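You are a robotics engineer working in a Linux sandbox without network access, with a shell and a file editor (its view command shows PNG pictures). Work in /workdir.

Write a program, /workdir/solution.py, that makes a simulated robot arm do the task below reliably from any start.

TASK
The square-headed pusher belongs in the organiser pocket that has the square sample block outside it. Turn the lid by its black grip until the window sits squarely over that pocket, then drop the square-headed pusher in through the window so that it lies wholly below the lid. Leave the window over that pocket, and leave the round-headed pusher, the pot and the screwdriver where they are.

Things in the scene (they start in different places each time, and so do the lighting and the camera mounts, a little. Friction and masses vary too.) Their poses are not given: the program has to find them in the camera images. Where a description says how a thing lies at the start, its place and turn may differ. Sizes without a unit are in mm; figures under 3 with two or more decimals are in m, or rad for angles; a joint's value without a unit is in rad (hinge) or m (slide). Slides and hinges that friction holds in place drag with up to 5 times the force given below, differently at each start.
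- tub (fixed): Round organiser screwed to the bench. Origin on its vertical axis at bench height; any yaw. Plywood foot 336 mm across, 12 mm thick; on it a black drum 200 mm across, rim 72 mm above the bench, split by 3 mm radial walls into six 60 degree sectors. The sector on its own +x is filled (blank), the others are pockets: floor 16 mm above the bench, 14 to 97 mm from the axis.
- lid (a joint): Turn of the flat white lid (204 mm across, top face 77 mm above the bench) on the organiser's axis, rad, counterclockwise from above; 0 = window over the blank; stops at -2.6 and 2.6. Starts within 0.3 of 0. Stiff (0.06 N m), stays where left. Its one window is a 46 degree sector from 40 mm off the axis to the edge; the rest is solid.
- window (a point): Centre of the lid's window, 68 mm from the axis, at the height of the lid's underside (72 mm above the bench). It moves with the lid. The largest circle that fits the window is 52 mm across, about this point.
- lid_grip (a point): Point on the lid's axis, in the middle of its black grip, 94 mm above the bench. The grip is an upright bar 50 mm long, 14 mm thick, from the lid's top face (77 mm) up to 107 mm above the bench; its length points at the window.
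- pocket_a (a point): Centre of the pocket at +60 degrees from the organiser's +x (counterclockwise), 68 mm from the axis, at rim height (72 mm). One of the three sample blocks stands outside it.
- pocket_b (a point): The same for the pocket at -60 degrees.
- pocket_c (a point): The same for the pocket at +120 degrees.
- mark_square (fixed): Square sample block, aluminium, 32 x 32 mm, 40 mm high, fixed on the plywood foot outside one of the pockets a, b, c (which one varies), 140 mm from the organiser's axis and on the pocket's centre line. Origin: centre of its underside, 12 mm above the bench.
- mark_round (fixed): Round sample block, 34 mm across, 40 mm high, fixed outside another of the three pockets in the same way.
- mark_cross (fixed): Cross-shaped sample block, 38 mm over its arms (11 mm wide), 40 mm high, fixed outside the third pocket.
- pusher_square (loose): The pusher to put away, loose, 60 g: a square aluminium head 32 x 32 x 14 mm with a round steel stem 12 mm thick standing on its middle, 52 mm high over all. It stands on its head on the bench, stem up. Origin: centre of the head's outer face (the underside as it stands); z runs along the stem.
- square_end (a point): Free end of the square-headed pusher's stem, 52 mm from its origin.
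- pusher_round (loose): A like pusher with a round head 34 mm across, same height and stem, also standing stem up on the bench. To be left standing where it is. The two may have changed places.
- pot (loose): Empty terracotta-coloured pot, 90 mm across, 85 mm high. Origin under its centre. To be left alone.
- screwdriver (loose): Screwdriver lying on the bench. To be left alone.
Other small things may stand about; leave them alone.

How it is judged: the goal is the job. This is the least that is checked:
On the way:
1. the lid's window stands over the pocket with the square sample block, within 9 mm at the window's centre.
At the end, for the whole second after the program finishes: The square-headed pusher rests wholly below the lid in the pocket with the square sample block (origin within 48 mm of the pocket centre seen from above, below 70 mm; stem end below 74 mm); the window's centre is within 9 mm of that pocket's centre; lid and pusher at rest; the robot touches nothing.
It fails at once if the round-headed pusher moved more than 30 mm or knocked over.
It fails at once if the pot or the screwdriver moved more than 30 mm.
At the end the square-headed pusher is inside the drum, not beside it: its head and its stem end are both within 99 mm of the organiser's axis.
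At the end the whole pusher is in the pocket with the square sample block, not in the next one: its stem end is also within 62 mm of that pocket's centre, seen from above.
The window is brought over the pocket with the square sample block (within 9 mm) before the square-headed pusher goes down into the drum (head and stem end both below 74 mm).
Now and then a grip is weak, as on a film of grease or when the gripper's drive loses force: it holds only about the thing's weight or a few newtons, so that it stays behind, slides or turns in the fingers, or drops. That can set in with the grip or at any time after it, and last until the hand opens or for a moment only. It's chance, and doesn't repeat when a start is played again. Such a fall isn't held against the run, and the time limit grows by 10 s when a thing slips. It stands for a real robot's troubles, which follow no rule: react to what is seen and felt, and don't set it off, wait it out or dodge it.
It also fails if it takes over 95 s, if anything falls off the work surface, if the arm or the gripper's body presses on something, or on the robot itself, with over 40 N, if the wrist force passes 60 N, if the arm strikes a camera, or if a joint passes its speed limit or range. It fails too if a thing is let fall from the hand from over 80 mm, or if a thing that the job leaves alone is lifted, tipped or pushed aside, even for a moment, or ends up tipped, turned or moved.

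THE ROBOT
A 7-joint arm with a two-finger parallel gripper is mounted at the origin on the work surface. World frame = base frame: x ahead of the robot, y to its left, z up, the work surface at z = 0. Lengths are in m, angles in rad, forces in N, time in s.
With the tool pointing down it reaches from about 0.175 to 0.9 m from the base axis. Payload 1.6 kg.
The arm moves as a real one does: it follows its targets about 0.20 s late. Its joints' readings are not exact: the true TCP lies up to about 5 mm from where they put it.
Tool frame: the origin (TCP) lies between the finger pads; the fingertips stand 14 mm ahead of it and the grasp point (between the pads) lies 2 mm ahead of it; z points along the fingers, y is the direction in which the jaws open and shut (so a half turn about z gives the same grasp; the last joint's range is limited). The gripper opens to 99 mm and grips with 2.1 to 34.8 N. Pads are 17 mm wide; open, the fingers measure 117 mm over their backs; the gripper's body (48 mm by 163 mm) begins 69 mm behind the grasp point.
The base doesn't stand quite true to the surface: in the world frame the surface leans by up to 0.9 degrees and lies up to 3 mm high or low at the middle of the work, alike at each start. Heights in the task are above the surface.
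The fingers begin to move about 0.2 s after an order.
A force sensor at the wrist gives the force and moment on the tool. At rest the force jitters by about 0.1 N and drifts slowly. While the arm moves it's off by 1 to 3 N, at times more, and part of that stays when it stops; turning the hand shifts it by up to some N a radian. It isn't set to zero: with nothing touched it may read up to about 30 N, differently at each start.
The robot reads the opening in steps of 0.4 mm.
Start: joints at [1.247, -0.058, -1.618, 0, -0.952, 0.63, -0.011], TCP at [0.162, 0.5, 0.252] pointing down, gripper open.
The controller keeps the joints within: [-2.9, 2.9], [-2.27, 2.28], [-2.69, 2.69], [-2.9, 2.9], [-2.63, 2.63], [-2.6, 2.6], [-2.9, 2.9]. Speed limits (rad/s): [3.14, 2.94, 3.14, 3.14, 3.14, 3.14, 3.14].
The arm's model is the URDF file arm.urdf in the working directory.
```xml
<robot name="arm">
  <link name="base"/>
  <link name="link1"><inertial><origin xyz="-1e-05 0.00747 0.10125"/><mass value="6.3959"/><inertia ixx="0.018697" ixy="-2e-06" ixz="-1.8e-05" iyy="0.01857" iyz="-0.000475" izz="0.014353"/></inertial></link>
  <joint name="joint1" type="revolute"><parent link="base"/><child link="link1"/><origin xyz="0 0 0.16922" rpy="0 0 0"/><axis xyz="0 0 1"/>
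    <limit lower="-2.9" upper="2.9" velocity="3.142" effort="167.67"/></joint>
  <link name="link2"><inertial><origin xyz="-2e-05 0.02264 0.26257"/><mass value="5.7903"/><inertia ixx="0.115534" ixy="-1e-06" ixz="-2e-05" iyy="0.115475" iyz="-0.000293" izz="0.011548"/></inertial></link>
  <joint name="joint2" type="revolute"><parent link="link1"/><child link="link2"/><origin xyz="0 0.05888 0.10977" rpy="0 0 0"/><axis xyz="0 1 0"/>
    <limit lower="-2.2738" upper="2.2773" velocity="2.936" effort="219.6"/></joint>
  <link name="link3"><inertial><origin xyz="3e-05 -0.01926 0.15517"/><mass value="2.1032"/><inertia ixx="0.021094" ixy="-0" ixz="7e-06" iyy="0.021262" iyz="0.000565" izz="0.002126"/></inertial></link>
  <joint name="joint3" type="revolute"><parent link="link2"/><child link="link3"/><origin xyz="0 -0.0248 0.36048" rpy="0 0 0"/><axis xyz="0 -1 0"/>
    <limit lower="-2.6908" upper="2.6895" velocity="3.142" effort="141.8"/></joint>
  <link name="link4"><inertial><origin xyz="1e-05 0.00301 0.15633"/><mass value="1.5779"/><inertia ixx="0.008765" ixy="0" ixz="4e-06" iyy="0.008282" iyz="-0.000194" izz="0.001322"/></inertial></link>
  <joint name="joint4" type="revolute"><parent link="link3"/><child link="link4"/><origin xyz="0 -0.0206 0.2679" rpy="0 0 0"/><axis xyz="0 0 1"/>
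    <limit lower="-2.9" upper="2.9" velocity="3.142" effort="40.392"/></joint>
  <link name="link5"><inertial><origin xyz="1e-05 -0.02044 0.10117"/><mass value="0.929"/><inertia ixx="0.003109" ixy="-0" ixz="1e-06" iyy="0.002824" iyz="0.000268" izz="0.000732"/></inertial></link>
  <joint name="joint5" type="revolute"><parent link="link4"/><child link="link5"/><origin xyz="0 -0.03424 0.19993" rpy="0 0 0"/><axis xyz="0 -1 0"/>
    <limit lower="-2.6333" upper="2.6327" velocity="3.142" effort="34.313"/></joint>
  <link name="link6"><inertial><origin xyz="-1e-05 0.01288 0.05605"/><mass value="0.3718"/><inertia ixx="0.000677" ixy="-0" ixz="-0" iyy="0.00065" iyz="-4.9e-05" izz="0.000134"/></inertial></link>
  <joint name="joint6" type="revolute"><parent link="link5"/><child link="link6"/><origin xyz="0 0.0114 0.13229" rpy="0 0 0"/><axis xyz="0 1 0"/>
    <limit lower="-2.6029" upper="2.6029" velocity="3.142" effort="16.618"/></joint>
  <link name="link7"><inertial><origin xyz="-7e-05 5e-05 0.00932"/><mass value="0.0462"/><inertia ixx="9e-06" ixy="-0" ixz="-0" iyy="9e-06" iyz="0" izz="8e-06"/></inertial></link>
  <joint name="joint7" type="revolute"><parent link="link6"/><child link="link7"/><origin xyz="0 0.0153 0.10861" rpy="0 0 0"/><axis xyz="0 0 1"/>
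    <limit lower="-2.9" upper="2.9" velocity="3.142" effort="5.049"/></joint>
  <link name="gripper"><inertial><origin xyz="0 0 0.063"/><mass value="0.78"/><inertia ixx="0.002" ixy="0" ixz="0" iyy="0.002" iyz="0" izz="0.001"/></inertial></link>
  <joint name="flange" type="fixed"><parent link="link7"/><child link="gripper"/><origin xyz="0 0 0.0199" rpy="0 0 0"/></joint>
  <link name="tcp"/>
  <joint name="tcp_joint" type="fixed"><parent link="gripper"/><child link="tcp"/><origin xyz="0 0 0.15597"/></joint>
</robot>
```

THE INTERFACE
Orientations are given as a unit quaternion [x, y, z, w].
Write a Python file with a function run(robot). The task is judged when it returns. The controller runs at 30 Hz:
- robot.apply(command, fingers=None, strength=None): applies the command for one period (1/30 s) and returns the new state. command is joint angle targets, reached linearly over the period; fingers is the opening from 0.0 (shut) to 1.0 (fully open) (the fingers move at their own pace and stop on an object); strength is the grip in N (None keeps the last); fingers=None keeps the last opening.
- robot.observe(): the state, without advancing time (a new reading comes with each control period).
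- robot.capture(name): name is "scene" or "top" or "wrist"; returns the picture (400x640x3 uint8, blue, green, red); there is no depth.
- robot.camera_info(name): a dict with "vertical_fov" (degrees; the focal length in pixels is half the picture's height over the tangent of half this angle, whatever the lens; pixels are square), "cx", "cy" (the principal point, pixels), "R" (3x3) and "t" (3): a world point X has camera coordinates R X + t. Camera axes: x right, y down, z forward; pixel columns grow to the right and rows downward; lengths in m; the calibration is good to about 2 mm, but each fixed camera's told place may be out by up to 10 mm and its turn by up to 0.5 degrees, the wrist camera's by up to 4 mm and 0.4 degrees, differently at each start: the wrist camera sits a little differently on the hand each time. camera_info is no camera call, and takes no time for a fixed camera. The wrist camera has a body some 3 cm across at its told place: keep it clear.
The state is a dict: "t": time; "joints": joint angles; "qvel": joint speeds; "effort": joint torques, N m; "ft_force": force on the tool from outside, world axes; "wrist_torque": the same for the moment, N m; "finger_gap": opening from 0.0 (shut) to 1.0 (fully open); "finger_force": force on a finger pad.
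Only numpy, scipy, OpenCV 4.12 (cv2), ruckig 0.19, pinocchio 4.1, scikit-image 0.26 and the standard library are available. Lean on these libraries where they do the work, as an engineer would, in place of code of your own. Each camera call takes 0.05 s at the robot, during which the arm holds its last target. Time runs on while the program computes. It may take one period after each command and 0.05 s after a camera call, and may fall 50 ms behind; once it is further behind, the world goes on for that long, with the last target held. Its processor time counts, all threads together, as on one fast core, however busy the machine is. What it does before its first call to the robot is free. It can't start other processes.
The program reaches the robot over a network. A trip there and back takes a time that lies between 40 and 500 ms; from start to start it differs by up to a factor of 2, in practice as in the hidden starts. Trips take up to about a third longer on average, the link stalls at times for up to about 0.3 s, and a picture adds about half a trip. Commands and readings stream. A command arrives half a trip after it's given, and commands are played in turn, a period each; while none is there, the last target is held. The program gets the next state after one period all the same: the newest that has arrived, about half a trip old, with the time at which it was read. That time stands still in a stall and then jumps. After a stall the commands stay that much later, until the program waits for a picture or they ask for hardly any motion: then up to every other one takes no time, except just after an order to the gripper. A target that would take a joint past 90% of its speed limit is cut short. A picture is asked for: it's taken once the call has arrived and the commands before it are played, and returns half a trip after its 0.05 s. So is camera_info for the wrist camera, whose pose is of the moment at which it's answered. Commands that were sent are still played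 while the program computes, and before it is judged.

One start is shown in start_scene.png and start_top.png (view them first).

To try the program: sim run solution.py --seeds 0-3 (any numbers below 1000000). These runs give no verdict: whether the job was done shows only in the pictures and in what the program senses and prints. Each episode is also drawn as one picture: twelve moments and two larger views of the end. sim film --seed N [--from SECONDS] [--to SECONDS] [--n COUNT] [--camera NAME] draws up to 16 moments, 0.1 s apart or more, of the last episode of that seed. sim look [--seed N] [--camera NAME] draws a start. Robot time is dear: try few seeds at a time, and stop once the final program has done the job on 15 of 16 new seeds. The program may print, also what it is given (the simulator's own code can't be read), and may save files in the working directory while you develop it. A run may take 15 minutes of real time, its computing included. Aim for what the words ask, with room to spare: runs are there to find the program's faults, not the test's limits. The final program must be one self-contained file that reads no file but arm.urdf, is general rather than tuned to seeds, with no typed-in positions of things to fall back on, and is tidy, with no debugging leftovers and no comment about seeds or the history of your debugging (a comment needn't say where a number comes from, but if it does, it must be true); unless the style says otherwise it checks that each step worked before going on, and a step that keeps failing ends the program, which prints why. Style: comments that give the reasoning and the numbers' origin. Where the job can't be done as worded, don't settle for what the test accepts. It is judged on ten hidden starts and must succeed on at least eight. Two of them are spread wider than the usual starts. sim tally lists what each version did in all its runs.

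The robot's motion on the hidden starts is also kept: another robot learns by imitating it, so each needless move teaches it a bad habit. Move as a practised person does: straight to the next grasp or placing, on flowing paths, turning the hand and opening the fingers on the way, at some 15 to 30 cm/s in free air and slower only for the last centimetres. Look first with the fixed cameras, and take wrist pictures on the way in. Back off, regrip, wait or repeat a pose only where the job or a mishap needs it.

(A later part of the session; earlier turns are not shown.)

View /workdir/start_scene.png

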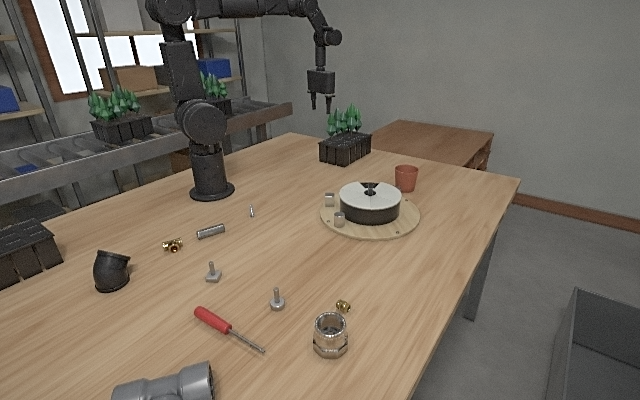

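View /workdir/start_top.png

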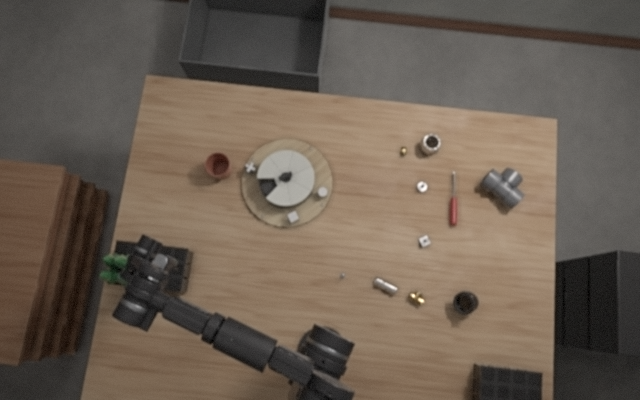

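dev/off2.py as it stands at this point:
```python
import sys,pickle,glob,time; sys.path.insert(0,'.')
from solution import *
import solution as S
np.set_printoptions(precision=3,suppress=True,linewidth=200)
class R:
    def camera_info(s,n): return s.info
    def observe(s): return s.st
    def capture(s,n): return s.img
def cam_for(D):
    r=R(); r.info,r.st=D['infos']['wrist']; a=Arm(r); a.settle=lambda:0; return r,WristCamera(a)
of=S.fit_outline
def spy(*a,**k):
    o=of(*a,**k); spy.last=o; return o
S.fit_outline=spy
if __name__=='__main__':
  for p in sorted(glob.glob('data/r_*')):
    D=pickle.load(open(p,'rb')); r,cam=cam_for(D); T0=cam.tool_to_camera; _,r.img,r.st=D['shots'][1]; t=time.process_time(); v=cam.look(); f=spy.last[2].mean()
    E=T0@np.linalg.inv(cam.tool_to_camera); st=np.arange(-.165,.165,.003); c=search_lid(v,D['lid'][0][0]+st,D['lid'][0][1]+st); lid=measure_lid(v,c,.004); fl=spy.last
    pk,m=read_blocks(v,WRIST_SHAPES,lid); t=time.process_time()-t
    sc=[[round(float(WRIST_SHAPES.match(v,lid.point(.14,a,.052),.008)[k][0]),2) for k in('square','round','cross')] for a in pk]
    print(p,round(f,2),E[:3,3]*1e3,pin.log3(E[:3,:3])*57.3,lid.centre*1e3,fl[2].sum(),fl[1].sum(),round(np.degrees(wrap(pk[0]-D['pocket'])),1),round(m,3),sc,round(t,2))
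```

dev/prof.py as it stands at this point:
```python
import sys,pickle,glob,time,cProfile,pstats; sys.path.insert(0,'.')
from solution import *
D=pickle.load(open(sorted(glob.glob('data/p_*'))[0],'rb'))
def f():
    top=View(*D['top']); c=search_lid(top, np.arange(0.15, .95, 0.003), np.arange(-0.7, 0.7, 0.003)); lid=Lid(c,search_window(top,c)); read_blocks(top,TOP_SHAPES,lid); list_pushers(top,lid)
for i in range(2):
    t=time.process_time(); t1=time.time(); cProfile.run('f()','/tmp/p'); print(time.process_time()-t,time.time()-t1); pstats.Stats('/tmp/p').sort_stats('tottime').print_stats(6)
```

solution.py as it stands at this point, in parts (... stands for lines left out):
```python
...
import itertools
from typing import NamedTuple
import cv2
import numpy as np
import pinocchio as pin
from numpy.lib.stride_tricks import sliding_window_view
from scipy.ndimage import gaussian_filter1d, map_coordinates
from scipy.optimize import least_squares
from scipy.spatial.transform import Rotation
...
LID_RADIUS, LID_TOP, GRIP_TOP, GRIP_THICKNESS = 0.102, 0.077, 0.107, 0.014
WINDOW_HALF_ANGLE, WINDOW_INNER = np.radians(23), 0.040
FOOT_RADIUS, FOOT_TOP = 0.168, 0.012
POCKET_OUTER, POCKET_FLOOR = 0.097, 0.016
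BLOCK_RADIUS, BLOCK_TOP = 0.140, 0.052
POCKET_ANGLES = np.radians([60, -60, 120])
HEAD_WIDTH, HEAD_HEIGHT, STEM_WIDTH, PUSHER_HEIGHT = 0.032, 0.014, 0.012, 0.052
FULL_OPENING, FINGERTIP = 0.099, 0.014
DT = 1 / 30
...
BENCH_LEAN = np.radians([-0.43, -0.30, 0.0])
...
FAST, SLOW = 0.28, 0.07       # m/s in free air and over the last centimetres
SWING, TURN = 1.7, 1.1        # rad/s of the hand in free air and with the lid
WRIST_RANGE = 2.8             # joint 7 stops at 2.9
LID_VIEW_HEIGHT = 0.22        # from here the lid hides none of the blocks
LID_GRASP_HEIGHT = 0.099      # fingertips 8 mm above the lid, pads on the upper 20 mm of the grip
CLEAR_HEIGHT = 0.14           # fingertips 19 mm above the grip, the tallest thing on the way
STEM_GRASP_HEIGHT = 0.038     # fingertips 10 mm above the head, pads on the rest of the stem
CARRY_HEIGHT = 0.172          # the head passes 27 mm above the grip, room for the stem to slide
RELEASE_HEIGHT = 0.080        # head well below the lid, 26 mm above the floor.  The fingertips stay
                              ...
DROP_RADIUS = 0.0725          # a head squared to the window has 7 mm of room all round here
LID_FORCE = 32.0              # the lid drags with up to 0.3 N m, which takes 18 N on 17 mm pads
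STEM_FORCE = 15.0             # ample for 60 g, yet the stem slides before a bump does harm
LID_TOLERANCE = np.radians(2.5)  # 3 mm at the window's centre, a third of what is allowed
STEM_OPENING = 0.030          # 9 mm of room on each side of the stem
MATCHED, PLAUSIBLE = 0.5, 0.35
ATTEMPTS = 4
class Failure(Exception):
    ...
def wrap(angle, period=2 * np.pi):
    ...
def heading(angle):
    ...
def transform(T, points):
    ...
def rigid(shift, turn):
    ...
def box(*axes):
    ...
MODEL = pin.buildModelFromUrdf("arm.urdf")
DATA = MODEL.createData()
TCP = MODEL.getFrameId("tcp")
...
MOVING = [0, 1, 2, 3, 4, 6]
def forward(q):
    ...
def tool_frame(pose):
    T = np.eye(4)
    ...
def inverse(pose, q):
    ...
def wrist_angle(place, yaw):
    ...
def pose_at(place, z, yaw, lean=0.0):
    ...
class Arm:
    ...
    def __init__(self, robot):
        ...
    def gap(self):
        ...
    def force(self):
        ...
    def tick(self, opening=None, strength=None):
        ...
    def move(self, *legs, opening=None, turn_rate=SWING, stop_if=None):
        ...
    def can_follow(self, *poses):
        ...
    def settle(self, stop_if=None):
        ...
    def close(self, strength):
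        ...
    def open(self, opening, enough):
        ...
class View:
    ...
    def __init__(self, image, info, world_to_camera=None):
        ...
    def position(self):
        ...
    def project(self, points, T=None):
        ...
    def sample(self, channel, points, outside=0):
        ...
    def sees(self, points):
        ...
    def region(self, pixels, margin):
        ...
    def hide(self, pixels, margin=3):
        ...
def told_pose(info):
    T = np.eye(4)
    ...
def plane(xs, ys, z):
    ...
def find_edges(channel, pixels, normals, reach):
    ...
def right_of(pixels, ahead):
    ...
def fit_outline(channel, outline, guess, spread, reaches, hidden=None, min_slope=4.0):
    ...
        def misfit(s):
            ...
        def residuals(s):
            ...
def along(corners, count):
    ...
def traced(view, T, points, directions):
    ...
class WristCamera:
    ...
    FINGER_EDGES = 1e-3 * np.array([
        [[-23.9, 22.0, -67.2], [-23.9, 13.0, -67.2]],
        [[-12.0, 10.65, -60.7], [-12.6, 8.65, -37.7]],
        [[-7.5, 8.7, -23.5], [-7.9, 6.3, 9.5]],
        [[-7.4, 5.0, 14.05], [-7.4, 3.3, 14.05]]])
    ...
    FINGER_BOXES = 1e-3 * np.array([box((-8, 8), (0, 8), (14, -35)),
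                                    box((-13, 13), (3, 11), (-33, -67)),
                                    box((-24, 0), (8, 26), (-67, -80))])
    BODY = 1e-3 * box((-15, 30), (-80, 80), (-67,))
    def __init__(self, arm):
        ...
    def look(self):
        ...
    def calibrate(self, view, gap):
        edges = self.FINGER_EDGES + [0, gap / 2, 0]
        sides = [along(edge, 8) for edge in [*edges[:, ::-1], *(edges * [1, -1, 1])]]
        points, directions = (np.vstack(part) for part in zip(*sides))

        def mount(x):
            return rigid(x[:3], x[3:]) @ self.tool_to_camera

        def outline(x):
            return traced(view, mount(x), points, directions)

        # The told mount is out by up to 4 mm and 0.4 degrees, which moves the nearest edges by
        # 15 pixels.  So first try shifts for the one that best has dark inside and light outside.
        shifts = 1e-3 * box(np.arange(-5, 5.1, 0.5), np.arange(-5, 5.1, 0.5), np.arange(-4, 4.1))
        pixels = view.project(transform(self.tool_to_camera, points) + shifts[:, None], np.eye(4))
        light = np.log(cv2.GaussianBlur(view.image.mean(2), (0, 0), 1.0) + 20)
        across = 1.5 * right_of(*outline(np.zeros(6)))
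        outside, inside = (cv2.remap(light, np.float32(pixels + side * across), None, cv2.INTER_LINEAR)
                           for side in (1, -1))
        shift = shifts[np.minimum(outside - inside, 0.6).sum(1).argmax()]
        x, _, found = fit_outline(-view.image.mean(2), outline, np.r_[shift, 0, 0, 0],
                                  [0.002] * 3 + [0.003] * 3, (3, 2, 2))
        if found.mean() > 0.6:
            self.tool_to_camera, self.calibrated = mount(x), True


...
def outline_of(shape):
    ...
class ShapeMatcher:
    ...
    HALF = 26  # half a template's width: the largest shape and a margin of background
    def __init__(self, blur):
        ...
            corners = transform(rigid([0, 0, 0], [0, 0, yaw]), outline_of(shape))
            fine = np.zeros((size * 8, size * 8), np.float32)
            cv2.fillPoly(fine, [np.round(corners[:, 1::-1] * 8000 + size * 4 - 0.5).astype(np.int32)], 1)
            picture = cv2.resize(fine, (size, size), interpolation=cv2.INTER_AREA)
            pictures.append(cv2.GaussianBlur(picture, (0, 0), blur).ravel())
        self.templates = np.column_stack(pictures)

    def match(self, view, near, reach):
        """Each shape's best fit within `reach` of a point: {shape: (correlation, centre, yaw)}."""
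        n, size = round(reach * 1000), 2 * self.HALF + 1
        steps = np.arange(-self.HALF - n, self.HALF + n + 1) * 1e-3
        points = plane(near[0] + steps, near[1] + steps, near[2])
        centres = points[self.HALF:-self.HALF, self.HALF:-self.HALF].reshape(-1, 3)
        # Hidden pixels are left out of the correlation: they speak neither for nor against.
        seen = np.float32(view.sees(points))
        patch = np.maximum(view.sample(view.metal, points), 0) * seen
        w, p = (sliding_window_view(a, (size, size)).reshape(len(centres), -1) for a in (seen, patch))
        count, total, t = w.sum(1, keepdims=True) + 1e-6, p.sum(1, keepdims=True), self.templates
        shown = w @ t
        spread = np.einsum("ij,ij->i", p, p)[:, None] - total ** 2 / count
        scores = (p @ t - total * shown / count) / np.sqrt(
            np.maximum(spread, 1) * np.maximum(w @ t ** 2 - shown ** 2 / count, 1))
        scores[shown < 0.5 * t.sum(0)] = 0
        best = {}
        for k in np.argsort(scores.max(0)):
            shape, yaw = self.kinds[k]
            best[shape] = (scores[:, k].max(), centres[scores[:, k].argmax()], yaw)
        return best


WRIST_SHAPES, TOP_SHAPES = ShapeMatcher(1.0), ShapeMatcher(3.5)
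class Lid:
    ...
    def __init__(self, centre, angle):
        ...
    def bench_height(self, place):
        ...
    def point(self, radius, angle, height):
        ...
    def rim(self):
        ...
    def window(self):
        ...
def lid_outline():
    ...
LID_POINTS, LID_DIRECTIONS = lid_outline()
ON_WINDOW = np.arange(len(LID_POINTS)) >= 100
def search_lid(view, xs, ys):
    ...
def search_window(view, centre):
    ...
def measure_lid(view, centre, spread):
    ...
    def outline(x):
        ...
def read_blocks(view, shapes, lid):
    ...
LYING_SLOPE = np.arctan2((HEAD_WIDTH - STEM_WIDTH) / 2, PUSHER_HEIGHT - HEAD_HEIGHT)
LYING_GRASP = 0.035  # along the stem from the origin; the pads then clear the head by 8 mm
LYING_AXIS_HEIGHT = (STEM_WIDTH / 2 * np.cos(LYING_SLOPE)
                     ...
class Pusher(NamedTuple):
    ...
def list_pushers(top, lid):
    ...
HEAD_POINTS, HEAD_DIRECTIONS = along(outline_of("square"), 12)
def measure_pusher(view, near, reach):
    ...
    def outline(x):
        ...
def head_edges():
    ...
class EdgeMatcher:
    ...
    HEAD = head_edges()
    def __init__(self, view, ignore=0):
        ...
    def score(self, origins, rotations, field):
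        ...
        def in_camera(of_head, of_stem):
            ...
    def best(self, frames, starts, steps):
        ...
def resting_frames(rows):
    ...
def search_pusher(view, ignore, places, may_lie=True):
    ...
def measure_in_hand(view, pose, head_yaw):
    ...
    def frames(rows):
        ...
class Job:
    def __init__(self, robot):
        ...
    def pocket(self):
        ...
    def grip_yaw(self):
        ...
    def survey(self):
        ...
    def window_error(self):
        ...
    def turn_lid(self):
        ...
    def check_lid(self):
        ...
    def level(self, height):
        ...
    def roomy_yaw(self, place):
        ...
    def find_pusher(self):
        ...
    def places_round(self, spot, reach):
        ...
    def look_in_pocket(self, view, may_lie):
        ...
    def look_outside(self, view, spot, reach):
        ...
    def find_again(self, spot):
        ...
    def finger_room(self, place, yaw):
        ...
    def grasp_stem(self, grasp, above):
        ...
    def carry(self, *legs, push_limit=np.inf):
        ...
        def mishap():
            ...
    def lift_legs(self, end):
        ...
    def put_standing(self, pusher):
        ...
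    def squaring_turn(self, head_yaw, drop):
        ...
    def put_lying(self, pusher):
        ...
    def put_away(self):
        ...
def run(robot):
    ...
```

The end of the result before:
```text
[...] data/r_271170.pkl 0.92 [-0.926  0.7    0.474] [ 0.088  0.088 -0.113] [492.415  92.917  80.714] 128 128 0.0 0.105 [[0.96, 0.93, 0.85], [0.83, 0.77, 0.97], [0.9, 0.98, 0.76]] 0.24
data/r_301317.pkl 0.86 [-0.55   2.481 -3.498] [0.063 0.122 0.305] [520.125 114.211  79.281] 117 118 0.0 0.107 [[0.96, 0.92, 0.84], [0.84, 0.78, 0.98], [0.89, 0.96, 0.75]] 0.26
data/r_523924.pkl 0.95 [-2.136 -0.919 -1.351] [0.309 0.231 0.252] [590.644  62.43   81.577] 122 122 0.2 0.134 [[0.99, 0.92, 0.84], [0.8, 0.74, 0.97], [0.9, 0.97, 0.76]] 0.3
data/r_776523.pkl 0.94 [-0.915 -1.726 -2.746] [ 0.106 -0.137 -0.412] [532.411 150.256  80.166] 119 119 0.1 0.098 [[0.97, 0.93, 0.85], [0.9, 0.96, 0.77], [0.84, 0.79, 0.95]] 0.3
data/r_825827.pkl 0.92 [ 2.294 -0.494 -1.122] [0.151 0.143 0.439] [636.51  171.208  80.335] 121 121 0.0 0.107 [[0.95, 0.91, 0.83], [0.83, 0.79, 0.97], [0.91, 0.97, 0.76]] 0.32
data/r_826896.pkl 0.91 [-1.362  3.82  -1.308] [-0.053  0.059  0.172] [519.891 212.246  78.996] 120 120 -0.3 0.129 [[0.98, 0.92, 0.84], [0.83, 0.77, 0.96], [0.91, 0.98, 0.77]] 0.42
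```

```bash
cd /workdir; python3 - <<'E'
s=open('solution.py').read()
a=s.index('        n, size = round(reach * 1000)'); b=s.index("        w, p = (sliding")
s=s[:a]+'''        size = 2 * self.HALF + 1
        # The round template roughly places any of the shapes; all are then tried round there.
        centres, _, patch = self.redraw(view, near, round(reach * 1000))
        rough = cv2.matchTemplate(patch, self.templates[:, 0].reshape(size, size), cv2.TM_CCOEFF_NORMED)
        centres, seen, patch = self.redraw(view, centres[rough.argmax()], 4)
        # Hidden pixels are left out of the correlation: they speak neither for nor against.
'''+s[b:]
s=s.replace('''    def match(self, view, near, reach):''','''    def redraw(self, view, near, slack):
        """The centres within `slack` mm of a point, and what is seen of the plane round them."""
        steps = np.arange(-self.HALF - slack, self.HALF + slack + 1) * 1e-3
        points = plane(near[0] + steps, near[1] + steps, near[2])
        seen = np.float32(view.sees(points))
        return (points[self.HALF:-self.HALF, self.HALF:-self.HALF].reshape(-1, 3), seen,
                np.maximum(view.sample(view.metal, points), 0) * seen)

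    def match(self, view, near, reach):''')
s=s.replace("box(np.arange(-5, 5.1, 0.5), np.arange(-5, 5.1, 0.5), np.arange(-4, 4.1))","box(np.linspace(-5, 5, 15), np.linspace(-5, 5, 15), np.linspace(-4, 4, 5))")
open('solution.py','w').write(s)
E
python3 dev/off.py | sed 's/np.float64//g' | awk 'NR<=14 || /None/'; python3 dev/off2.py; python3 dev/prof.py | grep -v '^$' | tail -12
```

```text
data/p_225796.pkl [0.554 0.098 0.077] 258 12 0.03 [ 0.438 -0.185  0.546 -0.259  0.272 -0.045  0.712  0.128] 0.53
data/p_240598.pkl [0.449 0.188 0.077] 333 283 0.033 [ 0.548 -0.292  0.496 -0.231  0.255 -0.185  0.243 -0.225] 0.64
data/p_271170.pkl [0.491 0.08  0.077] 18 132 0.031 [ 0.553 -0.237  0.6   -0.297  0.245 -0.227  0.261 -0.184] 0.72
data/p_301316.pkl [0.557 0.101 0.077] 226 178 0.015 [ 0.54  -0.245  0.477 -0.255  0.194  0.538  0.24  -0.215] 0.67
data/p_301317.pkl [0.512 0.113 0.077] 219 265 0.038 [ 0.53  -0.237  0.402 -0.248  0.756 -0.316  0.232 -0.213] 0.61
data/p_440530.pkl [0.5   0.218 0.077] 223 332 0.028 [ 0.337 -0.256  0.593 -0.274  0.231 -0.211  0.757 -0.321] 0.65
data/p_523924.pkl [0.599 0.059 0.077] 179 118 0.02 [ 0.581 -0.205  0.419 -0.221  0.275 -0.039  0.247 -0.218] 0.62
data/p_611478.pkl [0.545 0.176 0.077] 116 52 0.031 [ 0.485 -0.163  0.446 -0.219  0.64   0.299  0.242 -0.226] 0.69
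data/p_642151.pkl [0.596 0.074 0.077] 281 331 0.013 [ 0.655 -0.217  0.507 -0.229  0.736  0.004  0.265  0.537] 0.66
data/p_708294.pkl [0.557 0.026 0.077] 103 155 0.028 [ 0.428 -0.179  0.663 -0.165  0.688  0.11   0.253 -0.217] 0.64
data/p_767002.pkl [0.542 0.188 0.077] 281 325 0.03 [ 0.471 -0.29   0.664 -0.191  0.685  0.251  0.569 -0.422] 0.7
data/p_776523.pkl [0.548 0.152 0.077] 219 151 0.022 [ 0.561 -0.249  0.669 -0.177  0.269 -0.175  0.255 -0.217] 0.68
data/p_825827.pkl [0.632 0.185 0.077] 149 217 0.015 [ 0.521 -0.167  0.635 -0.142  0.761 -0.286  0.235 -0.199] 0.78
data/p_826896.pkl [0.518 0.209 0.077] 299 239 0.025 [ 0.555 -0.335  0.476 -0.301  0.239 -0.219  0.255 -0.177] 0.89
   True [-0.7    0.737  0.484] [0.096 0.175 0.378] (array([ 552.546, -224.366,    5.498]), (60.2)) None 0.27
   True [-0.805  1.052  0.141] [0.209 0.147 0.197] (array([ 553.281, -223.824,    5.326]), (59.3)) None 0.32
   True [-2.004 -1.066 -1.36 ] [0.247 0.186 0.261] (array([ 578.184, -202.283,    5.528]), (72.4)) None 0.14
   True [-2.073 -1.486 -0.865] [0.099 0.252 0.403] (array([ 577.851, -201.652,    5.19 ]), (72.2)) None 0.14
   True [-0.711 -2.052 -2.548] [-0.009 -0.111 -0.135] (array([ 549.609, -247.574,    6.054]), (38.0)) None 0.13
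   True [-0.729 -1.631 -2.92 ] [ 0.138 -0.049  0.035] (array([ 549.25 , -247.145,    5.932]), (38.7)) None 0.14
   True [ 2.288 -0.412 -1.496] [0.189 0.078 0.262] (array([ 531.208, -185.443,    4.658]), (3.3)) None 0.14
   True [ 2.099 -0.43  -1.338] [0.179 0.17  0.343] (array([ 531.39 , -184.358,    4.351]), (2.1)) None 0.14
data/r_240598.pkl 0.88 [-1.845  0.182  1.025] [ 0.147  0.034 -0.064] [453.061 195.222  80.178] 116 116 0.0 0.13 [[0.98, 0.91, 0.84], [0.91, 0.97, 0.77], [0.85, 0.78, 0.96]] 0.12
data/r_271170.pkl 0.92 [-0.935  0.682  0.451] [ 0.083  0.092 -0.114] [492.415  92.904  80.739] 128 128 0.0 0.105 [[0.96, 0.93, 0.85], [0.83, 0.77, 0.97], [0.9, 0.98, 0.76]] 0.33
data/r_301317.pkl 0.86 [-0.557  2.487 -3.502] [0.065 0.124 0.3  ] [520.13  114.217  79.283] 117 118 0.0 0.107 [[0.96, 0.92, 0.84], [0.84, 0.78, 0.98], [0.89, 0.96, 0.75]] 0.3
data/r_523924.pkl 0.95 [-2.135 -0.922 -1.353] [0.307 0.23  0.251] [590.642  62.432  81.581] 122 122 0.2 0.134 [[0.99, 0.92, 0.84], [0.8, 0.74, 0.97], [0.9, 0.97, 0.76]] 0.37
data/r_776523.pkl 0.94 [-0.845 -1.733 -2.751] [ 0.104 -0.16  -0.404] [532.376 150.302  80.18 ] 119 119 0.1 0.098 [[0.97, 0.93, 0.85], [0.89, 0.96, 0.77], [0.84, 0.79, 0.95]] 0.38
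data/r_825827.pkl 0.92 [ 2.283 -0.516 -1.126] [0.143 0.151 0.446] [636.478 171.189  80.346] 121 121 0.0 0.107 [[0.95, 0.91, 0.83], [0.83, 0.79, 0.97], [0.91, 0.97, 0.76]] 0.42
data/r_826896.pkl 0.91 [-1.362  3.806 -1.335] [-0.057  0.058  0.17 ] [519.886 212.245  79.024] 120 120 -0.3 0.129 [[0.98, 0.92, 0.84], [0.83, 0.77, 0.96], [0.91, 0.98, 0.77]] 0.35
0.844809921 0.2117764949798584
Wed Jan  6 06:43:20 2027    /tmp/p
         3653 function calls (3652 primitive calls) in 0.210 seconds
   Ordered by: internal time
   List reduced from 166 to 6 due to restriction <6>
   ncalls  tottime  percall  cumtime  percall filename:lineno(function)
        3    0.111    0.037    0.111    0.037 {filter2D}
        9    0.023    0.003    0.023    0.003 {matchTemplate}
       44    0.017    0.000    0.022    0.001 /workdir/solution.py:254(project)
       43    0.008    0.000    0.008    0.000 {remap}
        9    0.007    0.001    0.047    0.005 /workdir/solution.py:458(match)
        1    0.006    0.006    0.136    0.136 /workdir/solution.py:604(list_pushers)
```

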